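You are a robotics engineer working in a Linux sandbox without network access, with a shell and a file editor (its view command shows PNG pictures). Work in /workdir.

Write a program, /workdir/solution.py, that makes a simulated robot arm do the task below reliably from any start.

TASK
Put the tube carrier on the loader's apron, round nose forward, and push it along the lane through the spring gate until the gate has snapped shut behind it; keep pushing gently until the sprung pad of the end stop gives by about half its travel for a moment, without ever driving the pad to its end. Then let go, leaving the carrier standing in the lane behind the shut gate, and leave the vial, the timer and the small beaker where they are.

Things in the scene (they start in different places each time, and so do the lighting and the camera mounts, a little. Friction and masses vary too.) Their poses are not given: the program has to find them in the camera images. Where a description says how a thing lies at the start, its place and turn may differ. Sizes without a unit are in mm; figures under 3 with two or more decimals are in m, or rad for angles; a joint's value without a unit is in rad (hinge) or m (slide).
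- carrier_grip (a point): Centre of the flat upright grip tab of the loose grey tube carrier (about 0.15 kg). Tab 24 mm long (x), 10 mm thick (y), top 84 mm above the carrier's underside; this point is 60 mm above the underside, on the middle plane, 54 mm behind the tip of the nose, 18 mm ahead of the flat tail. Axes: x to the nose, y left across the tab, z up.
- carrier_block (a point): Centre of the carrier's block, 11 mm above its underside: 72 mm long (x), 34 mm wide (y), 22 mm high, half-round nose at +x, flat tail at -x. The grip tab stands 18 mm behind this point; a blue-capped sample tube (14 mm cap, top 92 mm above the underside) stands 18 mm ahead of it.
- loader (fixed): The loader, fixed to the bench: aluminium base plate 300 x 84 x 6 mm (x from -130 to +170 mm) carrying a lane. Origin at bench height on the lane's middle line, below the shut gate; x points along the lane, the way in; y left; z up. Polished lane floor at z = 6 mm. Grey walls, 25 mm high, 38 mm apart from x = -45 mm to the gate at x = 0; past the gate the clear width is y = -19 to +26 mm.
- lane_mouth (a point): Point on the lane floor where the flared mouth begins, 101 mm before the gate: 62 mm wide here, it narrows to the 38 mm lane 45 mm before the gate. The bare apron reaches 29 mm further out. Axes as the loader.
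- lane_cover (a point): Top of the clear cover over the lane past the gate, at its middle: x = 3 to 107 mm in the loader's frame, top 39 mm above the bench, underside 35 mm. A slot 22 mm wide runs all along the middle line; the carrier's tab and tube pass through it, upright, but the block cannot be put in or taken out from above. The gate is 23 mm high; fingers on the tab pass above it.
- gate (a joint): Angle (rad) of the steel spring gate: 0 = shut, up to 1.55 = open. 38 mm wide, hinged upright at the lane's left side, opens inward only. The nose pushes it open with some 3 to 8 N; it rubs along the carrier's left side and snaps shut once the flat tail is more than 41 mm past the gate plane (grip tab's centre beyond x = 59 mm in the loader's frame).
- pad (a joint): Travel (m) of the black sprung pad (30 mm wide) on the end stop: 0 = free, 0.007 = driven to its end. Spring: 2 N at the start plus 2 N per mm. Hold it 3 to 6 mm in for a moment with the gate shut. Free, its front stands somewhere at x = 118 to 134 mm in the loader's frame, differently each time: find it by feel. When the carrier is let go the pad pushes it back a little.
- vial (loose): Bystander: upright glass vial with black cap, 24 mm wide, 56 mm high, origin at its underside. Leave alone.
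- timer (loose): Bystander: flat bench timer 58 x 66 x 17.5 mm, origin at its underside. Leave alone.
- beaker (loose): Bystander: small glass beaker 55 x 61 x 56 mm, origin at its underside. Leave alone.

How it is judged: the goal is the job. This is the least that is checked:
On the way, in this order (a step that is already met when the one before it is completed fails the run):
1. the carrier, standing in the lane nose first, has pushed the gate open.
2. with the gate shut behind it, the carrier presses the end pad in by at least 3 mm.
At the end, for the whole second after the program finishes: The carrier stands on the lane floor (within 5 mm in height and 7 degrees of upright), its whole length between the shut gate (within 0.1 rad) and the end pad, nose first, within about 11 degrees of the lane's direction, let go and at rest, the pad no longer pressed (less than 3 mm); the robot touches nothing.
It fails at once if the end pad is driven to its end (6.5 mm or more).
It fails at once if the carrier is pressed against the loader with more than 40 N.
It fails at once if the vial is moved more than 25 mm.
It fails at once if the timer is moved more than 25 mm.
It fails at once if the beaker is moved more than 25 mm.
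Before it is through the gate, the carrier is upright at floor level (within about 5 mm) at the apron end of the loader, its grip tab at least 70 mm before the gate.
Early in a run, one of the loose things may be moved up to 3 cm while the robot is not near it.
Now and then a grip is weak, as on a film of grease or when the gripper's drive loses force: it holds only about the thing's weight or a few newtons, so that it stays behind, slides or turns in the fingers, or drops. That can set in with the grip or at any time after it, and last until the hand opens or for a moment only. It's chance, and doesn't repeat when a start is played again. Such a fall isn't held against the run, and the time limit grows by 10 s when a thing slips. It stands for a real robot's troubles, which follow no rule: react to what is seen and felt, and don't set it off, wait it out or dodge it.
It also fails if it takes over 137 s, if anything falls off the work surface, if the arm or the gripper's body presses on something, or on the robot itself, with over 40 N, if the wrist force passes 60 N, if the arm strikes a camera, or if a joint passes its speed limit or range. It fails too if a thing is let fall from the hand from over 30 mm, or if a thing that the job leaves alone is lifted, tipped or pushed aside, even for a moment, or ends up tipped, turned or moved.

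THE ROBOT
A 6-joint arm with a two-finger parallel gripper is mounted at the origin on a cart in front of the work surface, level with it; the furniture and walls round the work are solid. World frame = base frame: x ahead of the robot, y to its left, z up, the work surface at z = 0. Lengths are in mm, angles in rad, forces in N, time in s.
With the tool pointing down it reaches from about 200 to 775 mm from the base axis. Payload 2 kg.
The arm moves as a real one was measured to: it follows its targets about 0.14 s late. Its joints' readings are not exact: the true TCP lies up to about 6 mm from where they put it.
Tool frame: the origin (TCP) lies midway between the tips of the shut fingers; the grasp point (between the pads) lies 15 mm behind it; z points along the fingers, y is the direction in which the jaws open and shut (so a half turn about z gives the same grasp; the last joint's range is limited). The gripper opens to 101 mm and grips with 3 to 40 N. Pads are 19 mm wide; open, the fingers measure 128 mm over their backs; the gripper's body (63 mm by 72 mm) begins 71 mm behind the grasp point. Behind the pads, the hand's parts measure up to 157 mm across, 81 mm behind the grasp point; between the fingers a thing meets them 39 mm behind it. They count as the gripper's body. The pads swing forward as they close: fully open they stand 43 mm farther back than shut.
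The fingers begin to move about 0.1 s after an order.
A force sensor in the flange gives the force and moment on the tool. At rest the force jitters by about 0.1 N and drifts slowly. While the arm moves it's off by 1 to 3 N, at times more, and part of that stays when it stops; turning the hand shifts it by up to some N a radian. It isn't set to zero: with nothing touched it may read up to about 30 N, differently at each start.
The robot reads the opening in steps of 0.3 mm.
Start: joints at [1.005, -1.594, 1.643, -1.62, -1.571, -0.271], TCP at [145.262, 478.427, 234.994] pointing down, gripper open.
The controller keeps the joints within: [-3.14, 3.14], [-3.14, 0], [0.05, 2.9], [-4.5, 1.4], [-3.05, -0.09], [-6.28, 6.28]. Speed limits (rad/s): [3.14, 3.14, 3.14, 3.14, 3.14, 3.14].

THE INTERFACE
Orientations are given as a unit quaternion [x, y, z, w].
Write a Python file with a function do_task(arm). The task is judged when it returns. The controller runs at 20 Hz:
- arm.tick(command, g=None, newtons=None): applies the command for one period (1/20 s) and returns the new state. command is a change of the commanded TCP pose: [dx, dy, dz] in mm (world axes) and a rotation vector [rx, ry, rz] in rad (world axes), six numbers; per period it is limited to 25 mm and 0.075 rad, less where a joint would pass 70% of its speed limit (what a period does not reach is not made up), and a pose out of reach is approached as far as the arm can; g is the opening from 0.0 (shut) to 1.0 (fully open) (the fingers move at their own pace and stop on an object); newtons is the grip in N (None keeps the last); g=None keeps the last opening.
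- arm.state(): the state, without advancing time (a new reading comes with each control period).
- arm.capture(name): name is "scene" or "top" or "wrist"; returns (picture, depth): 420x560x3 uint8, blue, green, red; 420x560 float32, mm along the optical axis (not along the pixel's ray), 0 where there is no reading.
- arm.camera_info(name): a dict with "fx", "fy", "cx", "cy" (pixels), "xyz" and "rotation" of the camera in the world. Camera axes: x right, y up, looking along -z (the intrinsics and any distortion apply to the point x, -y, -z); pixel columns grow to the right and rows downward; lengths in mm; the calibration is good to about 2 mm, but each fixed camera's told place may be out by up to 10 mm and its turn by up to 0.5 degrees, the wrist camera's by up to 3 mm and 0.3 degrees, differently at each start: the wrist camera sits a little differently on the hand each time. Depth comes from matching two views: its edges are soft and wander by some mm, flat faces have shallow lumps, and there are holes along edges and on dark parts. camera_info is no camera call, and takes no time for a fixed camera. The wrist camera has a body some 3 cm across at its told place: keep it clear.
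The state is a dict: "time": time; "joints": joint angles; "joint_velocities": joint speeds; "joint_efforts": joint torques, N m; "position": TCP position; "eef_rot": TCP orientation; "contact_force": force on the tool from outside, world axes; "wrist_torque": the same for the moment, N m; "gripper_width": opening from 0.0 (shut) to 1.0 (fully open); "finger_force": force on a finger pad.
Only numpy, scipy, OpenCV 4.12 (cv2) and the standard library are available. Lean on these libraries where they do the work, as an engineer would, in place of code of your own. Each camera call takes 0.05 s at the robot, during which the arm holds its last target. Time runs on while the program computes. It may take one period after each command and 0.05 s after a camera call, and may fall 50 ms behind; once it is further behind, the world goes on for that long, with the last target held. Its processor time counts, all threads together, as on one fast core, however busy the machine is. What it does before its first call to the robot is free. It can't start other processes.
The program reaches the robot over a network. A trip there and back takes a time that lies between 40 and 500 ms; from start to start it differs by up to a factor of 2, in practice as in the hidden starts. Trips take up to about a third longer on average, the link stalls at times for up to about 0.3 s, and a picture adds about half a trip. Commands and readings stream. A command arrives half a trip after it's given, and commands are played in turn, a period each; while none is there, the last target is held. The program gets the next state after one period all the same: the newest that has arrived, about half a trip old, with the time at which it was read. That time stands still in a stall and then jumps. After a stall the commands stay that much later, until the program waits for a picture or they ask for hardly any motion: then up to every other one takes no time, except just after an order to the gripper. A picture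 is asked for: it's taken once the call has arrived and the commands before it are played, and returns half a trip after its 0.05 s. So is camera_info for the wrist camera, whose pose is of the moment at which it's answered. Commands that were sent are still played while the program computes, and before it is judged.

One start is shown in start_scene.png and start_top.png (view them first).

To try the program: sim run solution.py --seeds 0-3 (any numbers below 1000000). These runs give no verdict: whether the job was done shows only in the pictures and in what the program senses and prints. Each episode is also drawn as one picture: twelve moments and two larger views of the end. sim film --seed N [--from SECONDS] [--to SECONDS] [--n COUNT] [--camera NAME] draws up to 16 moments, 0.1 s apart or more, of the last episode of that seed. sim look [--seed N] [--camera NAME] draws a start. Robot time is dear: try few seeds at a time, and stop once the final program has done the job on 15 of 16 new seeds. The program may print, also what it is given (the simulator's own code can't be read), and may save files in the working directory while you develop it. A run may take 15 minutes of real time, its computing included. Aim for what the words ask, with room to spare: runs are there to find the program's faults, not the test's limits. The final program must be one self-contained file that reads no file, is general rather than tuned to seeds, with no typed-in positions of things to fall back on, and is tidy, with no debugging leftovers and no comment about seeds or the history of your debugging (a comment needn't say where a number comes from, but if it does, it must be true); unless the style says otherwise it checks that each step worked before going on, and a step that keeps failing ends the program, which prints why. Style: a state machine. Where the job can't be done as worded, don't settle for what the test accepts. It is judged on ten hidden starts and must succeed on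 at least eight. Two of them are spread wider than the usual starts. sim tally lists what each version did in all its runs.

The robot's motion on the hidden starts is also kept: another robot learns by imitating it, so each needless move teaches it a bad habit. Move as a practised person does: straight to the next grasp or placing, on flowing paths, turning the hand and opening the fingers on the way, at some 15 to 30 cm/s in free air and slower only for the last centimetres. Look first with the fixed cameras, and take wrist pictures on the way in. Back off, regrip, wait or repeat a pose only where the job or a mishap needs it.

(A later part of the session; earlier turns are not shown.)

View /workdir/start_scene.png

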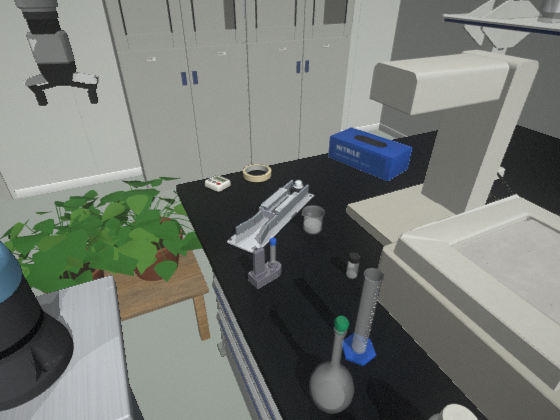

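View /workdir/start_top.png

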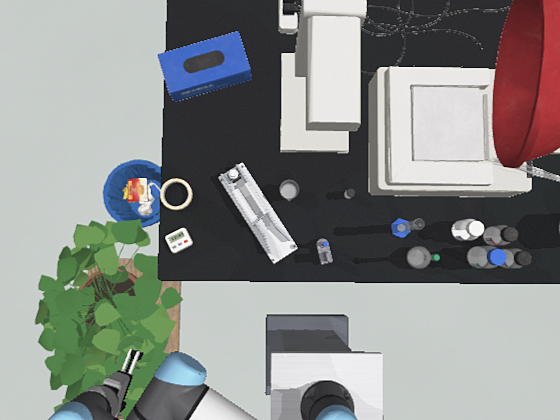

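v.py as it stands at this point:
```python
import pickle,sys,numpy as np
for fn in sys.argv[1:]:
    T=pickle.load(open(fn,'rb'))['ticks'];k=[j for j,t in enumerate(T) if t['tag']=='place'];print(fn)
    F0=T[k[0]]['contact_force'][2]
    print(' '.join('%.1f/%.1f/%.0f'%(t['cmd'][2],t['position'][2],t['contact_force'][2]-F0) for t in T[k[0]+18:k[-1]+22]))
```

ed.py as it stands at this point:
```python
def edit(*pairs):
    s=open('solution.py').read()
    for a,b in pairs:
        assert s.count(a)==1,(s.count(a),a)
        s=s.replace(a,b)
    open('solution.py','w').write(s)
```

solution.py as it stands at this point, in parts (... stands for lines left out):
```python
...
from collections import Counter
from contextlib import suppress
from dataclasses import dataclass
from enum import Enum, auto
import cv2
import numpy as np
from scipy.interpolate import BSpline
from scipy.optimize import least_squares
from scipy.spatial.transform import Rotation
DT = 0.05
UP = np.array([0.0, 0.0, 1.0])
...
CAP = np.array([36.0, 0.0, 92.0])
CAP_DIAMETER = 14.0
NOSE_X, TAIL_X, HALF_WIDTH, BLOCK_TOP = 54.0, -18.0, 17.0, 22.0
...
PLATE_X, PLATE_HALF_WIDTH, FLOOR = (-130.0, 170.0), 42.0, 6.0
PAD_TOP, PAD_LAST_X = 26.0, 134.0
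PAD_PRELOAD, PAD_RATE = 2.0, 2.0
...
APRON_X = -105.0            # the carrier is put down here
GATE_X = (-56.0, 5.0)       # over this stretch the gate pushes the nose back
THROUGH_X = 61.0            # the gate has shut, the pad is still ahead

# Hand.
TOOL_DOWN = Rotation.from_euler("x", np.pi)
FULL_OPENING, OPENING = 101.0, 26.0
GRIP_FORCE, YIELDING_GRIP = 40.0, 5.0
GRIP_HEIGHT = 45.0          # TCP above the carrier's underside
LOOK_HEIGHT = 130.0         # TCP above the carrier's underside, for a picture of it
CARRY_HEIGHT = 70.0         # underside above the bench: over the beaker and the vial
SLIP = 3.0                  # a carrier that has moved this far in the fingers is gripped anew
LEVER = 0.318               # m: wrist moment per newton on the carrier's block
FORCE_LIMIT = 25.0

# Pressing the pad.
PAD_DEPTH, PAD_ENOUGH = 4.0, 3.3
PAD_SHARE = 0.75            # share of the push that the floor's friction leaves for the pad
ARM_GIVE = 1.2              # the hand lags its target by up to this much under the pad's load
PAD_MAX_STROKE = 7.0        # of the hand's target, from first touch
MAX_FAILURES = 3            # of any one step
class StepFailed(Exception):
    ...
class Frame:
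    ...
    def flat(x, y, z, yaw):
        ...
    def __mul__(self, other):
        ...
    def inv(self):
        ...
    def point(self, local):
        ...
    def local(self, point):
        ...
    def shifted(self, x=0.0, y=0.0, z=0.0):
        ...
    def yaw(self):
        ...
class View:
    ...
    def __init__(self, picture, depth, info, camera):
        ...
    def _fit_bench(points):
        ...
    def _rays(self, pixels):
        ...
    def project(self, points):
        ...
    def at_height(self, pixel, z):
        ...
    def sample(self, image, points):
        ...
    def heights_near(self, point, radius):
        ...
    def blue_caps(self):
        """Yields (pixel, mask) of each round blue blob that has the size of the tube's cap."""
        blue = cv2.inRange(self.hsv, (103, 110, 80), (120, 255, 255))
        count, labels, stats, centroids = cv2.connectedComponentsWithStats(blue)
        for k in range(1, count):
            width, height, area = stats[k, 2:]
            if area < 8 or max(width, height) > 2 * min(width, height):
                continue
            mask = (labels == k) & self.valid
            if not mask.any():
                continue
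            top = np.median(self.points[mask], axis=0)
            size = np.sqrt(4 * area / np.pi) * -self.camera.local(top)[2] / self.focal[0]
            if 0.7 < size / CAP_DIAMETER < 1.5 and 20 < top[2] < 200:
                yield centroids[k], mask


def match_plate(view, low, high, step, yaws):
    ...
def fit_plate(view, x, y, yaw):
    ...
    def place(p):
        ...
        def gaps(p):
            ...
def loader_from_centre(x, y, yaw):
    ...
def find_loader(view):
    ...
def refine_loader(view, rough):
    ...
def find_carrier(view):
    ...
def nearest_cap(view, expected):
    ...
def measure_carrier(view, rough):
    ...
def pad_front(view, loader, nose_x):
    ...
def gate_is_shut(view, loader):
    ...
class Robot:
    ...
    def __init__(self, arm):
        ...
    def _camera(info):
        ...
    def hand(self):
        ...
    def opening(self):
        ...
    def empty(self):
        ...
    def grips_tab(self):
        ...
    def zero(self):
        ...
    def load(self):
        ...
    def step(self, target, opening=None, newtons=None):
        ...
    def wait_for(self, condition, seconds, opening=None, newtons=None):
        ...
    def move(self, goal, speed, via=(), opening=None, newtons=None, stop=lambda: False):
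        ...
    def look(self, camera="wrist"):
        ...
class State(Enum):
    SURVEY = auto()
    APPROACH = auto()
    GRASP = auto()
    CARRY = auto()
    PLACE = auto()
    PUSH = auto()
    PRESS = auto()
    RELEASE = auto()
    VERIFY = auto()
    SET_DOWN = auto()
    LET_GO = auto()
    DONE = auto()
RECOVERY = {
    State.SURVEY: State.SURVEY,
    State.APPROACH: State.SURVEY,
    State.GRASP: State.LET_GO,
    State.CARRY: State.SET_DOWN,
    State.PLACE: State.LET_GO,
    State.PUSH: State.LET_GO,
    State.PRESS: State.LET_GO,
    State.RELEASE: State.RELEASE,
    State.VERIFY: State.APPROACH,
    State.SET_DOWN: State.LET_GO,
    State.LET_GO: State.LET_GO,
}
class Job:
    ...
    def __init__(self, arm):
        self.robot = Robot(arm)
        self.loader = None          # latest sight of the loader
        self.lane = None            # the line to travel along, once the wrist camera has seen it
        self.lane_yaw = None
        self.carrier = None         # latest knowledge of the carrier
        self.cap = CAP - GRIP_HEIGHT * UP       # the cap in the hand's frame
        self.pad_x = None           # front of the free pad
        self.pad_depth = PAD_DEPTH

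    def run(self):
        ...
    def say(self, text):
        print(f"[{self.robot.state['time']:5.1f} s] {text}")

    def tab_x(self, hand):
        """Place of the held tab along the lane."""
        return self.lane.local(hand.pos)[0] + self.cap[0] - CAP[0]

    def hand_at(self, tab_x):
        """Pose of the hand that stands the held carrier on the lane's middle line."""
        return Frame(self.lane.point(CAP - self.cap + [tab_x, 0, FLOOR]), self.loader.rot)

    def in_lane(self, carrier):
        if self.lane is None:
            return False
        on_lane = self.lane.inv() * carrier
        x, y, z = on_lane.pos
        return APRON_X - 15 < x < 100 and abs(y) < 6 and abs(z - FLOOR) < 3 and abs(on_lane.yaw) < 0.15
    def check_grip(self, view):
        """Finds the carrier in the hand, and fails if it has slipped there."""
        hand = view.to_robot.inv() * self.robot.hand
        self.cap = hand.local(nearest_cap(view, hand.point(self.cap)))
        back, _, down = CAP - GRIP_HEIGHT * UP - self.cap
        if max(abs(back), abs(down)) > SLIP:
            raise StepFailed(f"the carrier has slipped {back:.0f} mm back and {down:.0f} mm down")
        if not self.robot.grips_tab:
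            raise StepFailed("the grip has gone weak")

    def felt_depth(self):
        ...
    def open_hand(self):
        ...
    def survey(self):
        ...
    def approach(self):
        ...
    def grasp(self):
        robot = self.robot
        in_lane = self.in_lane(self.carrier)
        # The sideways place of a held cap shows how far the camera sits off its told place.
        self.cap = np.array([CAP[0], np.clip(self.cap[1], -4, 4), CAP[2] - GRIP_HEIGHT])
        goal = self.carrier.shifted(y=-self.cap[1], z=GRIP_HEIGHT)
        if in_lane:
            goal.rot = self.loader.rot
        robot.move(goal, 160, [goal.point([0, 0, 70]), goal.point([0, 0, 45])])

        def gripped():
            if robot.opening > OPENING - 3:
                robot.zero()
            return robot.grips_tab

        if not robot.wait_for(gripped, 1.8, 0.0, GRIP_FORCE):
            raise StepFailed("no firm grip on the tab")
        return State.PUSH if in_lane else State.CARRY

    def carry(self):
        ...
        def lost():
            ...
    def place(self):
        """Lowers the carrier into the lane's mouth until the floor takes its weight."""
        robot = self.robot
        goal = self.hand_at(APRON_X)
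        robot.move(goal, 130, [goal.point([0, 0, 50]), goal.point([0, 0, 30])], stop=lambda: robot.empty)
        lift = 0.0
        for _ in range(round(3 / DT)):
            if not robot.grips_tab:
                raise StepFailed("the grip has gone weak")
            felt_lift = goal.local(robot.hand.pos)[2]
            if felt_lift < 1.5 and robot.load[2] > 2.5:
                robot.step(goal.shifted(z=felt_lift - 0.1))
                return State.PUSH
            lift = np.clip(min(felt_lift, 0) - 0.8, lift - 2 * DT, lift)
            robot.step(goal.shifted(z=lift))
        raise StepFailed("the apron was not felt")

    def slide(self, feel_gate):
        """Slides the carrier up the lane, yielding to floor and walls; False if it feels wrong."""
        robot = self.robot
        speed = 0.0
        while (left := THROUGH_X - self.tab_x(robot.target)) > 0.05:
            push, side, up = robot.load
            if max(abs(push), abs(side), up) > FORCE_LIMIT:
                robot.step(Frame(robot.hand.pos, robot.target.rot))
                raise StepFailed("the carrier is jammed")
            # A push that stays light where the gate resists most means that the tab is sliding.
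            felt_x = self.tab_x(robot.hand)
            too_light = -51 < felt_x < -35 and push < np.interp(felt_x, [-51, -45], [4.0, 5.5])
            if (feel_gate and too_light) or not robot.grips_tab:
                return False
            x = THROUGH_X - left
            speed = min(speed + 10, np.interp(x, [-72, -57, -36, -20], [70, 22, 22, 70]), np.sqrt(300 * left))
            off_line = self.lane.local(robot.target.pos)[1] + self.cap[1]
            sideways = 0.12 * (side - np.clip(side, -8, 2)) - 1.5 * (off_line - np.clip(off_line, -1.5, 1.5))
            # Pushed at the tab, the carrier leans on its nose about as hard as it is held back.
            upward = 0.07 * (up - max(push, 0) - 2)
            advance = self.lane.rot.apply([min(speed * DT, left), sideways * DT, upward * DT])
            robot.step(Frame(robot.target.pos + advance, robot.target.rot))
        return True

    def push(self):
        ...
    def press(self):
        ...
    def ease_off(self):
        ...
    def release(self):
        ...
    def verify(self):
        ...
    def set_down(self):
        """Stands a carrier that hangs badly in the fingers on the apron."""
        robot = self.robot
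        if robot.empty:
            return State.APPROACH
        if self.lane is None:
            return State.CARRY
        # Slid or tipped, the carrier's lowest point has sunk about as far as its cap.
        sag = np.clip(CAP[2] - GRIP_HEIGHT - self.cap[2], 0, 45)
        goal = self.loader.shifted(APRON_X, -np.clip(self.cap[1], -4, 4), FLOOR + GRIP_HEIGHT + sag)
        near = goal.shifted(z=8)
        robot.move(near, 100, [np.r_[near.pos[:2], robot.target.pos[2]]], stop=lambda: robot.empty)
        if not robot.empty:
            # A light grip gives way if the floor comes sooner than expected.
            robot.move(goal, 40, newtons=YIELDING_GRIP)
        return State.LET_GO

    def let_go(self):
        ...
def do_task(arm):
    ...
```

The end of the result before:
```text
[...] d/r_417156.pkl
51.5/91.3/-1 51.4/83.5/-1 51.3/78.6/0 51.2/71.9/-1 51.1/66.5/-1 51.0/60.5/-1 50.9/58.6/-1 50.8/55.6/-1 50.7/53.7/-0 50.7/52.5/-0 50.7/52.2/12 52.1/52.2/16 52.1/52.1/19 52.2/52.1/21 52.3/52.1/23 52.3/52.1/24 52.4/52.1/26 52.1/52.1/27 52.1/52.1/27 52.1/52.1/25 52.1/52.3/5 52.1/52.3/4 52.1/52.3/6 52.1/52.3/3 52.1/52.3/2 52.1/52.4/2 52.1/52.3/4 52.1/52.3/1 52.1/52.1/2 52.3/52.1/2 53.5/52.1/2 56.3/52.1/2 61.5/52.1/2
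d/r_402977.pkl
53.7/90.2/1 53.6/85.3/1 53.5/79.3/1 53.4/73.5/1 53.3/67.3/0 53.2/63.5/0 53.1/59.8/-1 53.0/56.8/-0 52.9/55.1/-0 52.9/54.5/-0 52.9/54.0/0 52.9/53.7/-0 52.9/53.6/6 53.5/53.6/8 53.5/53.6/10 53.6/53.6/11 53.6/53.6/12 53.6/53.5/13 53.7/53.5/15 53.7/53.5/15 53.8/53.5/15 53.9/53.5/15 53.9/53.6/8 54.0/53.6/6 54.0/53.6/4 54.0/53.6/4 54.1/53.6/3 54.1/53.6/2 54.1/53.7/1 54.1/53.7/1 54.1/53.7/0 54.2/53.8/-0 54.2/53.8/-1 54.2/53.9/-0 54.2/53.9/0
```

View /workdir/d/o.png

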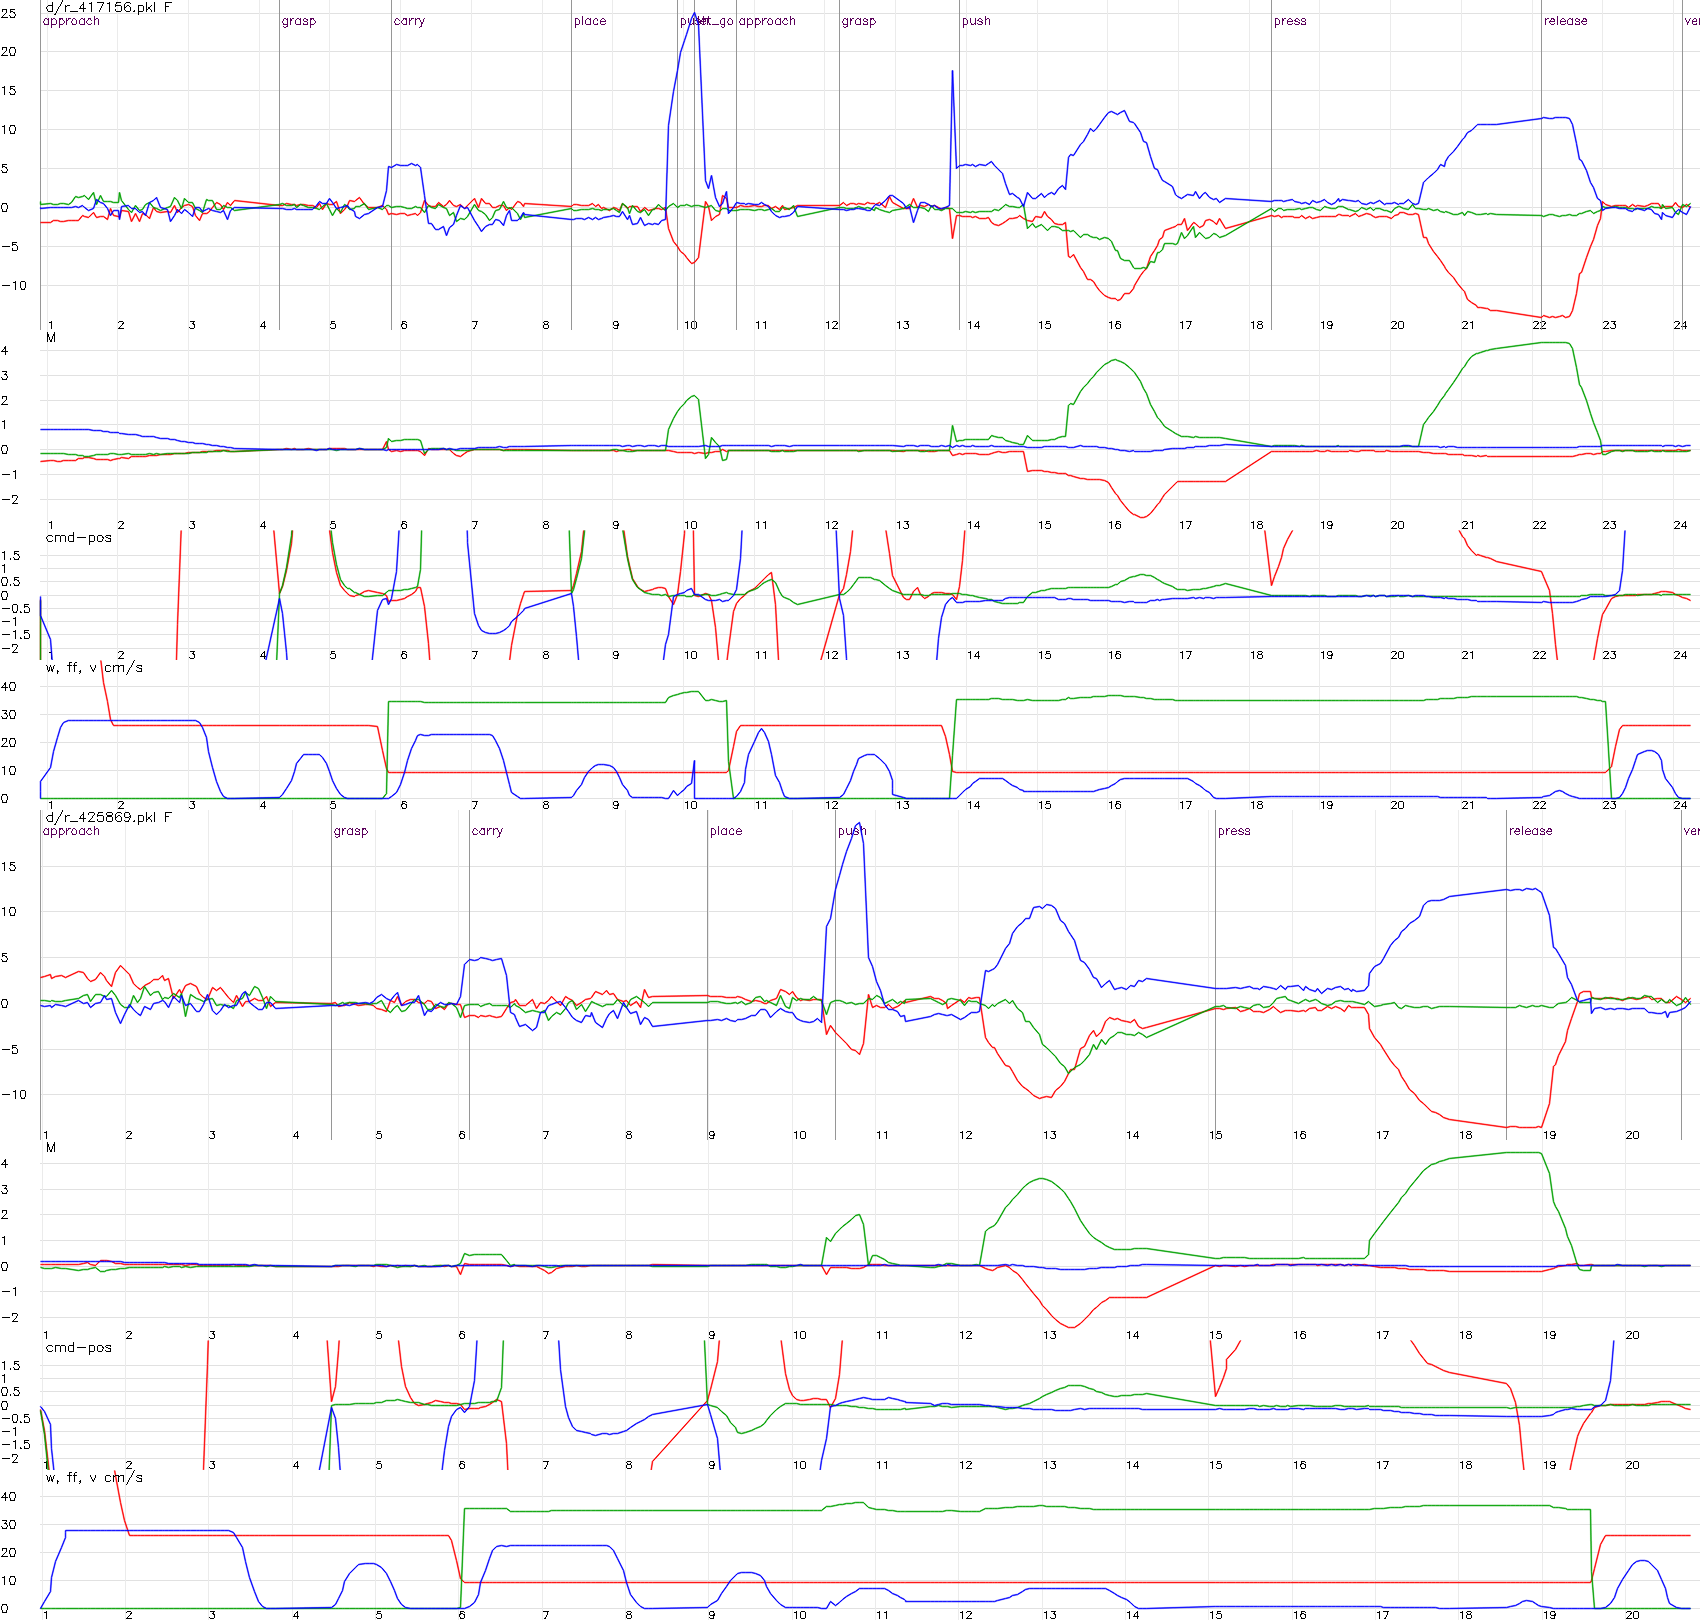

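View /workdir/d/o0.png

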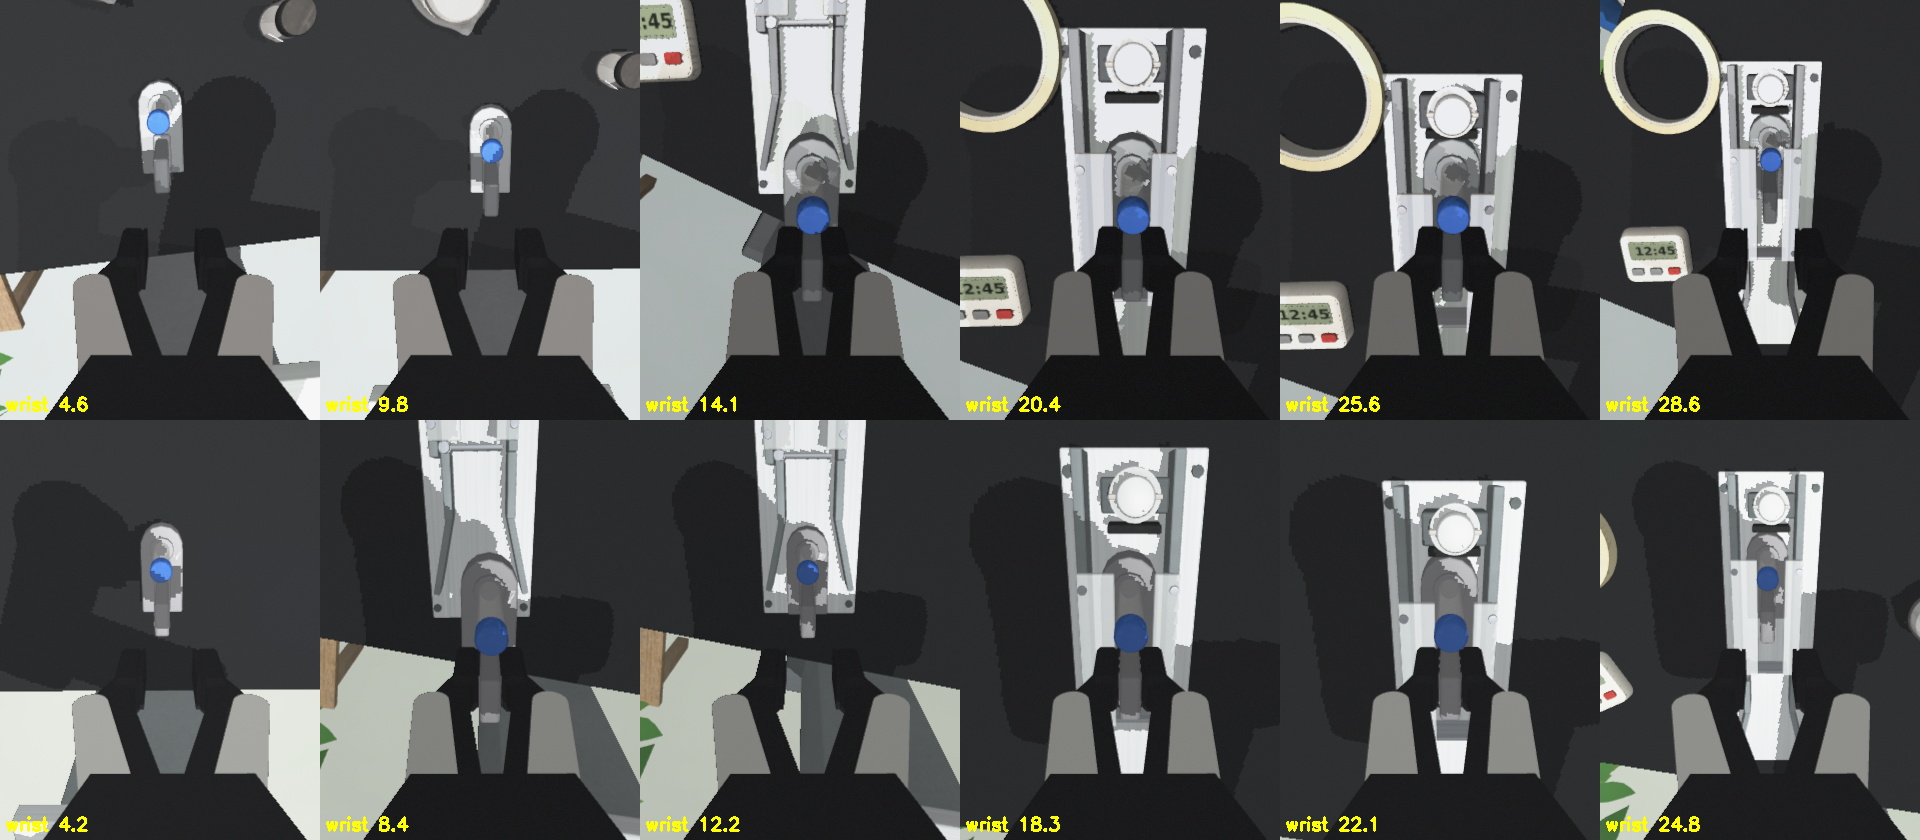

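```bash
cd /workdir; cat > v.py <<'E'
from solution import *
import pickle,sys,glob
def tcp(s): return Frame(np.array(s['position']),Rotation.from_quat(s['eef_rot'])*TOOL_DOWN)
for fn in sorted(glob.glob('d/r_*.pkl')):
    D=pickle.load(open(fn,'rb'));i=D['info']['wrist'];mount=tcp(D['s0']).inv()*Robot._camera(i);T=D['ticks']
    it=D['info']['top'];L0=find_loader(View(*D['pics'][0][1:3],it,Robot._camera(it)))
    k=[j for j,t in enumerate(T) if t['tag']=='place']
    if not k: continue
    pic=[p for p in D['pics'] if p[4]==k[0]][0];v=View(*pic[1:3],i,tcp(pic[3])*mount);L=refine_loader(v,L0)
    h=v.to_robot.inv()*tcp(pic[3]);cap=h.local(nearest_cap(v,h.point([36,0,47])))
    con=[L.local(t['position'])[2] for t in T[k[0]+15:] if t['contact_force'][2]-pic[3]['contact_force'][2]>2.5][0]
    p2=D['pics'][-3];v2=View(*p2[1:3],i,tcp(p2[3])*mount);L2=refine_loader(v2,L0)
    d=L2.point([130,0,0])-L.point([-80,0,0]);yaw=np.arctan2(d[1],d[0])
    h2=v2.to_robot.inv()*tcp(p2[3]);cap2=h2.local(nearest_cap(v2,h2.point([36,0,47])))
    pr=[(L.local(t['position'])[0]+cap[0]-36,(L.rot.inv().apply(t['wrist_torque']-pic[3]['wrist_torque'])/LEVER)) for t in T if t['tag']=='push']
    x=[a for a,b in pr];g=lambda q,j:np.interp(q,x,[b[j] for a,b in pr]).round(1)
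    print(fn[4:10],'cap',cap.round(1),cap2.round(1),'contact-nom %.1f contact-cap %.1f'%(con-51,con-(98-cap[2])),'yaw top %.2f wrist %.2f dx %.1f'%(np.degrees(L0.yaw-yaw),np.degrees(L.yaw-yaw),L.local(L2.pos)[0]),g([-56,-54,-52,-51,-48,-45,-35],1),g([-58,-30,20],0))
E
python3 v.py
```

```text
402977 cap [36.7  0.5 46.8] [36.7  0.5 46.7] contact-nom 0.1 contact-cap -0.1 yaw top 0.42 wrist 0.65 dx 0.1 [0.1 3.4 4.5 4.9 6.9 8.5 9.4] [-0.  -6.8 -3.8]
403024 cap [36.6  2.1 46.8] [36.6  2.  46.7] contact-nom 0.2 contact-cap 0.0 yaw top 0.00 wrist 0.52 dx -0.4 [0.1 1.8 3.6 4.5 5.8 6.8 7.4] [-0.  -6.  -3.8]
404241 cap [35.7  0.4 46.7] [35.7  0.4 46.6] contact-nom 0.1 contact-cap -0.2 yaw top 0.11 wrist 0.62 dx -0.6 [ 1.4  5.6  6.1  6.5  8.6 10.1 10.3] [ 0.  -6.6 -3.8]
404374 cap [36.2  0.1 46.1] [35.8 -0.1 46.2] contact-nom -0.3 contact-cap -1.2 yaw top -0.03 wrist 0.58 dx -2.1 [0.4 5.3 5.6 5.9 7.1 8.2 8.2] [-0.  -6.  -3.8]
410252 cap [36.5  0.3 46.6] [36.6  0.3 46.6] contact-nom 0.3 contact-cap -0.2 yaw top 0.67 wrist 0.72 dx -0.4 [0.  4.2 5.3 5.9 7.5 9.2 9.8] [ 0.1 -7.4 -3.9]
417156 cap [36.4  2.7 47.1] [37.5  2.9 46.6] contact-nom 0.6 contact-cap 0.7 yaw top 0.39 wrist 0.92 dx 0.7 [ 1.7  5.9  6.8  7.5  9.  10.3 10.2] [-2.9 -8.6 -4. ]
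425554 cap [36.6  2.8 46.1] [36.4  2.8 46.1] contact-nom -0.0 contact-cap -0.9 yaw top 0.17 wrist 0.59 dx -1.5 [2.6 6.5 6.2 6.6 8.4 9.7 9.6] [-0.1 -6.7 -3.9]
425869 cap [36.1  1.9 47. ] [36.2  1.9 46.9] contact-nom 0.5 contact-cap 0.5 yaw top 0.67 wrist 0.92 dx 0.5 [ 0.1  2.3  4.7  5.   7.3  8.9 10. ] [-0.  -7.6 -3.9]
428565 cap [36.9  1.  46. ] [36.9  1.  46. ] contact-nom 0.0 contact-cap -1.0 yaw top -0.04 wrist 0.81 dx -1.2 [0.  2.5 3.8 4.1 5.8 7.1 8. ] [-0.  -6.7 -3.9]
430118 cap [36.5  0.9 47.1] [36.5  0.9 47.1] contact-nom 0.1 contact-cap 0.2 yaw top 0.41 wrist 0.70 dx 0.4 [ 2.1  3.8  6.   6.3  7.9  9.2 10. ] [-0.  -6.8 -3.9]
430725 cap [36.3  0.3 46.8] [36.2  0.3 46.6] contact-nom 0.0 contact-cap -0.2 yaw top 0.09 wrist 0.92 dx -0.2 [ 1.1  2.2  5.4  5.7  7.4  8.9 10. ] [-0.  -6.9 -3.9]
```

```bash
cd /workdir; python3 - <<'E'
from ed import edit
edit(('''    def hand_at(self, tab_x):
        """Pose of the hand that stands the held carrier on the lane's middle line."""
        return Frame(self.lane.point(CAP - self.cap + [tab_x, 0, FLOOR]), self.loader.rot)

''',''),
('''        goal = self.hand_at(APRON_X)
''','''        back, right, sag = HELD_CAP - self.cap
        # The grasp fixes the height better than the picture does, unless the carrier has sunk.
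        height = FLOOR + GRIP_HEIGHT + 0.4 + (sag if sag > 1.2 else 0.0)
        goal = Frame(self.lane.point([APRON_X + back, right, height]), self.loader.rot)
'''),
("if felt_lift < 1.5 and","if felt_lift < 2 and"),
("min(felt_lift, 0) - 0.8","min(felt_lift, 0) - 0.6"),
("round(3 / DT)","round(5 / DT)"),
("LOOK_HEIGHT = 130.0 ","HELD_CAP = CAP - GRIP_HEIGHT * UP\nLOOK_HEIGHT = 130.0 "),
("self.cap = CAP - GRIP_HEIGHT * UP       # the cap","self.cap = HELD_CAP         # the cap"),
("back, _, down = CAP - GRIP_HEIGHT * UP - self.cap","back, _, down = HELD_CAP - self.cap"),
("np.array([CAP[0], np.clip(self.cap[1], -4, 4), CAP[2] - GRIP_HEIGHT])","HELD_CAP + [0, np.clip(self.cap[1], -4, 4), 0]"),
("CAP[2] - GRIP_HEIGHT - self.cap[2]","HELD_CAP[2] - self.cap[2]"),
("[4.0, 5.5]","[3.7, 5.5]"),("(103, 110, 80)","(103, 110, 55)"),
("        speed = 0.0\n","        speed, start_x = 0.0, self.tab_x(robot.target)\n"),
("upward = 0.07 * (up - max(push, 0) - 2)","upward = 0.07 * (up - max(push, 0) - 2) if felt_x > start_x + 2 else 0.0"),
("FORCE_LIMIT = 25.0","FORCE_LIMIT = 28.0"),
)
E
cat > drop.py <<'E'

_t=_Rec.tick
def _tick(s,c,g=None,newtons=None):
    if s.tag=='carry':
        s.n=getattr(s,'n',0)+1
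        k=14+int(abs(s.info['top']['xyz'][0]*1000))%16
        if s.n==k: print('drop at tick',k)
        if k<=s.n<k+6: g=.14
        if s.n==k+6: g=0.
    return _t(s,c,g,newtons)
_Rec.tick=_tick
E
cat solution.py rec.py > dev.py; sim run dev.py --seeds 12-15 | tee last.txt; cat dev.py drop.py > dev2.py;  sim run dev2.py --seeds 16-19 | tee last2.txt
```

```text
seed 12: ran (23.76 s, 0.15 s of it while the program computed)
  peaks (forces smoothed over 0.04 s; joint_speed as a share of its limit): {'wrist_N': 17.8, 'joint_speed': 0.23}
  printed:
    [ 19.2 s] pad pressed in: 4.2 mm by feel, 4.3 mm by sight
    [ 22.2 s] done: gate shut, nose 1.0 mm from the free pad, 1.6 mm and -0.8 degrees off the lane's middle line
    log d/r_406723.pkl
seed 13: ran (24.21 s, 0.13 s of it while the program computed)
  peaks (forces smoothed over 0.04 s; joint_speed as a share of its limit): {'wrist_N': 16.22, 'joint_speed': 0.22}
  printed:
    [ 19.3 s] pad pressed in: 4.1 mm by feel, 4.2 mm by sight
    [ 22.6 s] done: gate shut, nose -0.0 mm from the free pad, 0.9 mm and 0.7 degrees off the lane's middle line
    log d/r_427941.pkl
seed 14: ran (30.62 s, 0.15 s of it while the program computed)
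  peaks (forces smoothed over 0.04 s; joint_speed as a share of its limit): {'wrist_N': 10.41, 'joint_speed': 0.24}
  printed:
    [  8.0 s] CARRY failed: the carrier has left the fingers
    [ 20.6 s] PUSH failed: the tube's cap is not in view
    [ 23.0 s] APPROACH failed: the tube's cap is not in view
    [ 23.0 s] SURVEY failed: no upright carrier in view
    [ 23.0 s] SURVEY failed: no upright carrier in view
    [ 23.0 s] SURVEY failed: no upright carrier in view
    [ 23.0 s] SURVEY failed: no upright carrier in view
    [ 23.0 s] giving up, SURVEY keeps failing
    log d/r_403400.pkl
seed 15: ran (24.58 s, 0.16 s of it while the program computed)
  peaks (forces smoothed over 0.04 s; joint_speed as a share of its limit): {'wrist_N': 20.96, 'joint_speed': 0.24}
  printed:
    [ 20.0 s] pad pressed in: 4.2 mm by feel, 3.5 mm by sight
    [ 23.0 s] done: gate shut, nose 1.0 mm from the free pad, 3.1 mm and 0.1 degrees off the lane's middle line
    log d/r_409944.pkl
seed 12 drawn, picture: /workdir/pics/film_28_12.png
seed 13 drawn, picture: /workdir/pics/film_28_13.png
seed 14 drawn, picture: /workdir/pics/film_28_14.png
seed 15 drawn, picture: /workdir/pics/film_28_15.png
4 run
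seed 16: ran (16.49 s, 0.08 s of it while the program computed)
  peaks (forces smoothed over 0.04 s; joint_speed as a share of its limit): {'wrist_N': 3.81, 'joint_speed': 0.25}
  printed:
    drop at tick 23
    [  8.4 s] CARRY failed: the carrier has left the fingers
    [ 10.0 s] APPROACH failed: the tube's cap is not in view
    [ 10.0 s] SURVEY failed: no upright carrier in view
    [ 10.0 s] SURVEY failed: no upright carrier in view
    [ 10.0 s] SURVEY failed: no upright carrier in view
    [ 10.0 s] SURVEY failed: no upright carrier in view
    [ 10.0 s] giving up, SURVEY keeps failing
    log d/r_398761.pkl
seed 17: ran (19.37 s, 0.08 s of it while the program computed)
  peaks (forces smoothed over 0.04 s; joint_speed as a share of its limit): {'wrist_N': 3.85, 'joint_speed': 0.24}
  printed:
    drop at tick 14
    [  9.0 s] CARRY failed: the carrier has left the fingers
    [ 11.0 s] APPROACH failed: the tube's cap is not in view
    [ 11.0 s] SURVEY failed: no upright carrier in view
    [ 11.0 s] SURVEY failed: no upright carrier in view
    [ 11.0 s] SURVEY failed: no upright carrier in view
    [ 11.0 s] SURVEY failed: no upright carrier in view
    [ 11.0 s] giving up, SURVEY keeps failing
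    log d/r_422608.pkl
seed 18: ran (16.92 s, 0.08 s of it while the program computed)
  peaks (forces smoothed over 0.04 s; joint_speed as a share of its limit): {'wrist_N': 3.36, 'joint_speed': 0.26}
  printed:
    drop at tick 17
    [  8.4 s] CARRY failed: the carrier has left the fingers
    [ 10.2 s] APPROACH failed: the tube's cap is not in view
    [ 10.2 s] SURVEY failed: no upright carrier in view
    [ 10.2 s] SURVEY failed: no upright carrier in view
    [ 10.2 s] SURVEY failed: no upright carrier in view
    [ 10.2 s] SURVEY failed: no upright carrier in view
    [ 10.2 s] giving up, SURVEY keeps failing
    log d/r_399859.pkl
seed 19: ran (17.61 s, 0.09 s of it while the program computed)
  peaks (forces smoothed over 0.04 s; joint_speed as a share of its limit): {'wrist_N': 6.09, 'joint_speed': 0.22}
  printed:
    drop at tick 21
    [  8.7 s] CARRY failed: the tube's cap is not in view
    [ 10.4 s] APPROACH failed: the tube's cap is not in view
    [ 10.4 s] SURVEY failed: no upright carrier in view
    [ 10.4 s] SURVEY failed: no upright carrier in view
    [ 10.4 s] SURVEY failed: no upright carrier in view
    [ 10.4 s] SURVEY failed: no upright carrier in view
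    [ 10.4 s] giving up, SURVEY keeps failing
    log d/r_411255.pkl
seed 16 drawn, picture: /workdir/pics/film_32_16.png
seed 17 drawn, picture: /workdir/pics/film_32_17.png
seed 18 drawn, picture: /workdir/pics/film_32_18.png
seed 19 drawn, picture: /workdir/pics/film_32_19.png
4 run
```

```bash
cd /workdir; python3 plot.py d/r_403400.pkl d/r_409944.pkl; python3 - <<'E'
import pickle,cv2,numpy as np
P=[p[1] for p in pickle.load(open('d/r_403400.pkl','rb'))['pics'][1:6]]
for f in ('398761','422608','399859','411255'): P.append([p[1] for p in pickle.load(open(f'd/r_{f}.pkl','rb'))['pics'] if p[0]=='wrist'][-1])
cv2.imwrite('d/o0.png',np.vstack([np.hstack(P[k:k+3]) for k in (0,3,6)]))
E
sim film --seed 14 --from 14 --to 20.5 --n 16 --camera wrist
```

View /workdir/d/o.png

View /workdir/d/o0.png

```text
picture: /workdir/pics/part_0_14.png
```

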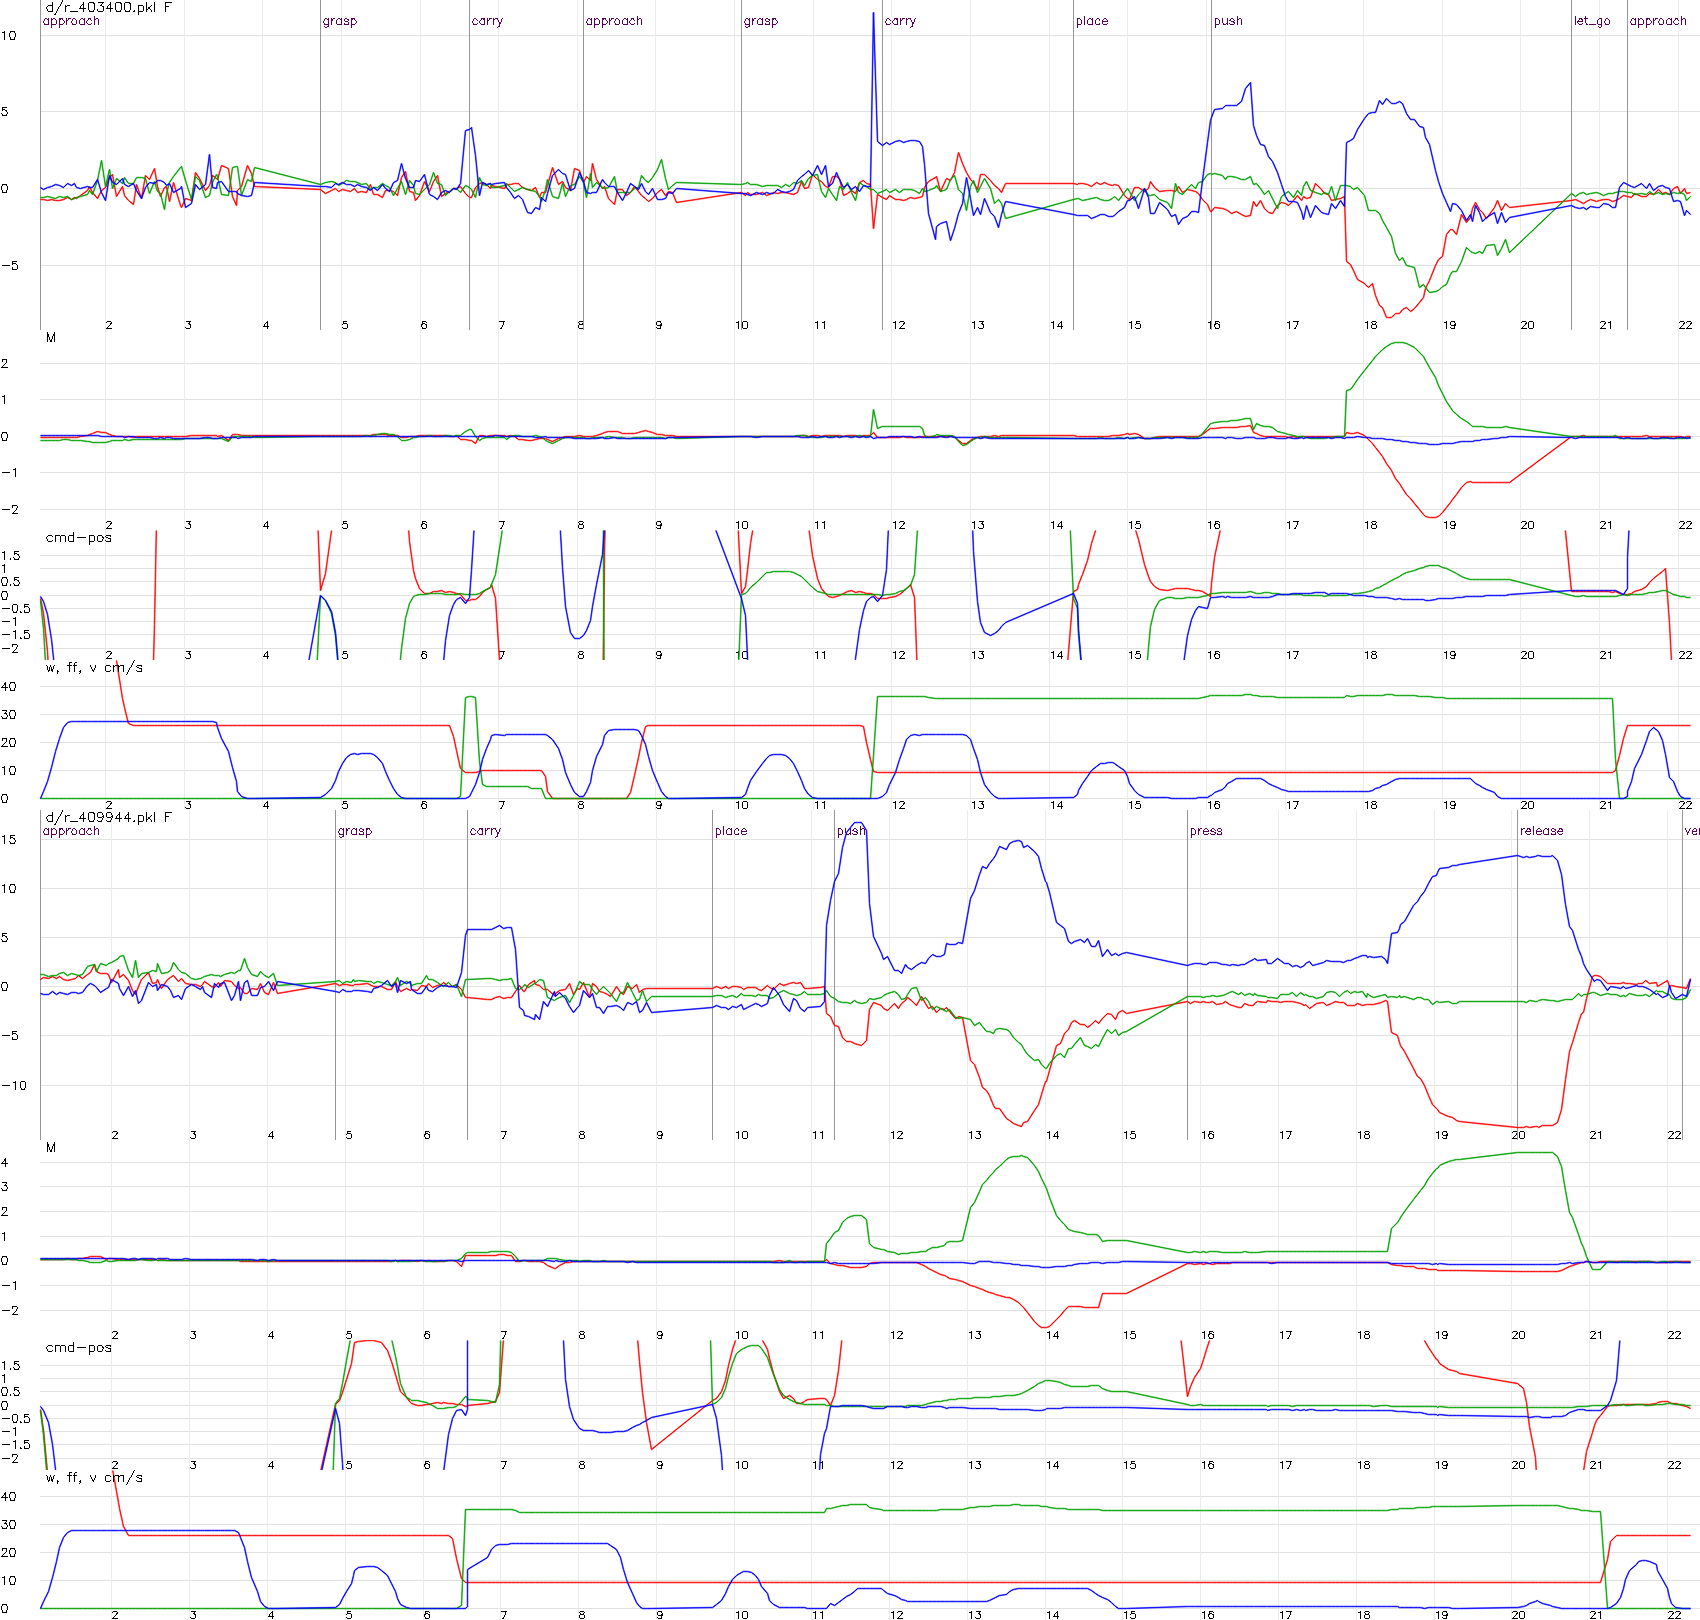

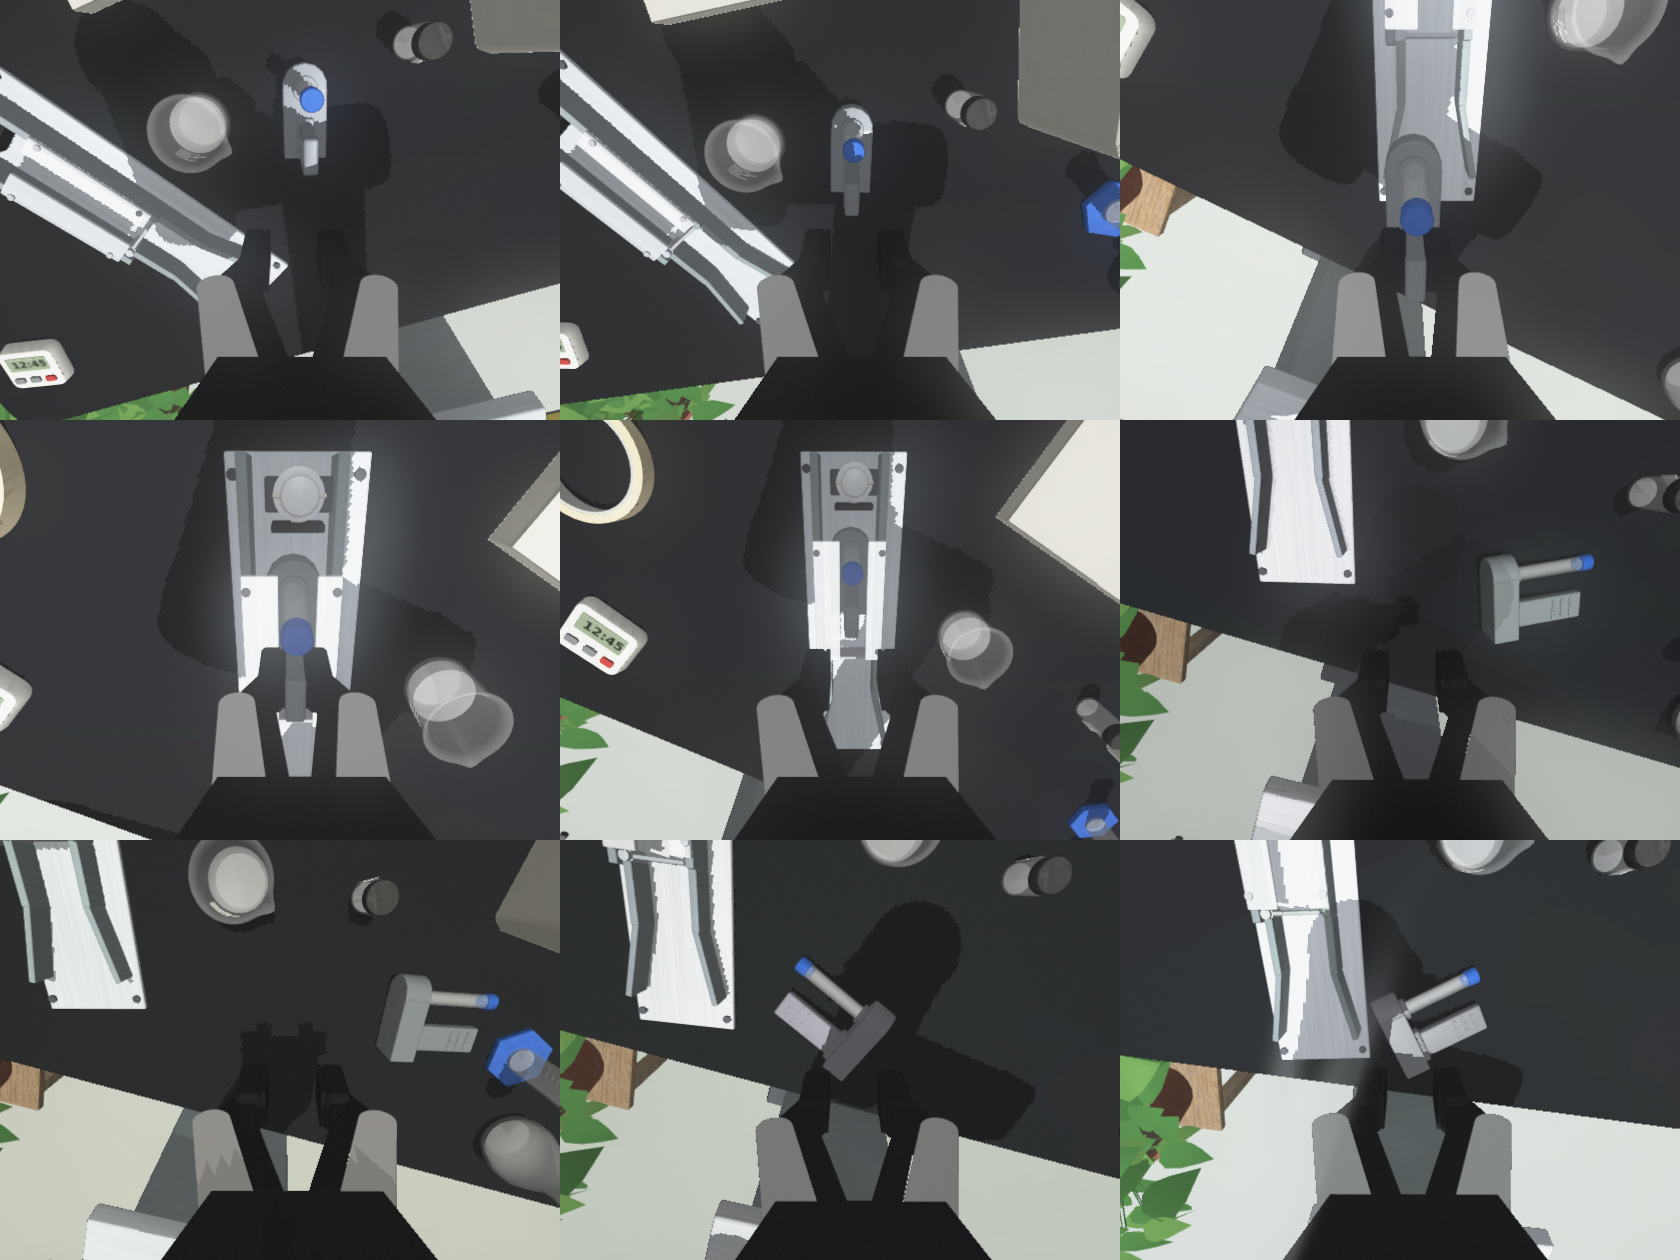

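```bash
cd /workdir; cat > v.py <<'E'
import pickle,cv2,numpy as np,glob
P=pickle.load(open('d/r_403400.pkl','rb'))['pics']
for j,(r,c) in ((1,(100,312)),(2,(150,293)),(4,(217,297)),(5,(153,292))):
    p=P[j][1].astype(int)[r,c-26:c+27:2];print(p[:,0]);print(p[:,0]-p[:,1:].max(1));print(p[:,0]-p[:,2]);print()
E
python3 v.py
```

```text
[198 199 199 202 204 206 174 148 234 236 235 236 237 237 238 239 238 238
 235 201 164  69  68  68  67  67  67]
[ 7  7  5  7  7  7  7 62 91 94 95 96 95 94 94 95 94 94 95 28  6  8  8  7
  7  7  7]
[ 14  14  13  14  14  15  13  88 136 141 145 146 146 145 145 147 147 146
 146  43  11  11  10  10  10  10  10]

[ 46  47  96 102 102 103 100 102 119 130 130 131 132 160 236 235 235 235
 223 102 102 103  92  47  49  47  47]
[ 3  4  4  4  4  5  3  4 48 52 53 54 53 67 95 96 95 96 98  5  4  4  4  5
  5  5  4]
[  5   6   8   8   9   9   8   8  70  75  76  77  77  96 144 146 148 148
 144   9   8   9   8   6   6   5   6]

[246 246 246 240 137 149 160 161 160 161 161 162 161 162 162 162 162 162
 162 162 157 141 172 246 246 247 245]
[ 1  1  1  2  9 40 46 45 45 46 47 47 48 48 49 49 49 48 48 49 47 27  5  1
  1  1  1]
[ 2  2  2  4 14 56 63 62 61 64 65 65 66 66 67 67 67 67 68 67 64 39  9  2
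  2  1  2]

[244 244 241 241 241 241 238 120 134 143 142 144 145 144 146 144 145 143
 133 119 120 233 241 244 240 238 241]
[ 2  2  1  2  2  2  1  6 37 41 42 43 43 43 44 42 44 43 35  5  4  3  2  1
  2  1  2]
[ 3  3  3  5  5  5  4 12 52 58 58 60 61 60 62 59 61 60 50 10  9  6  4  3
  5  4  5]
```

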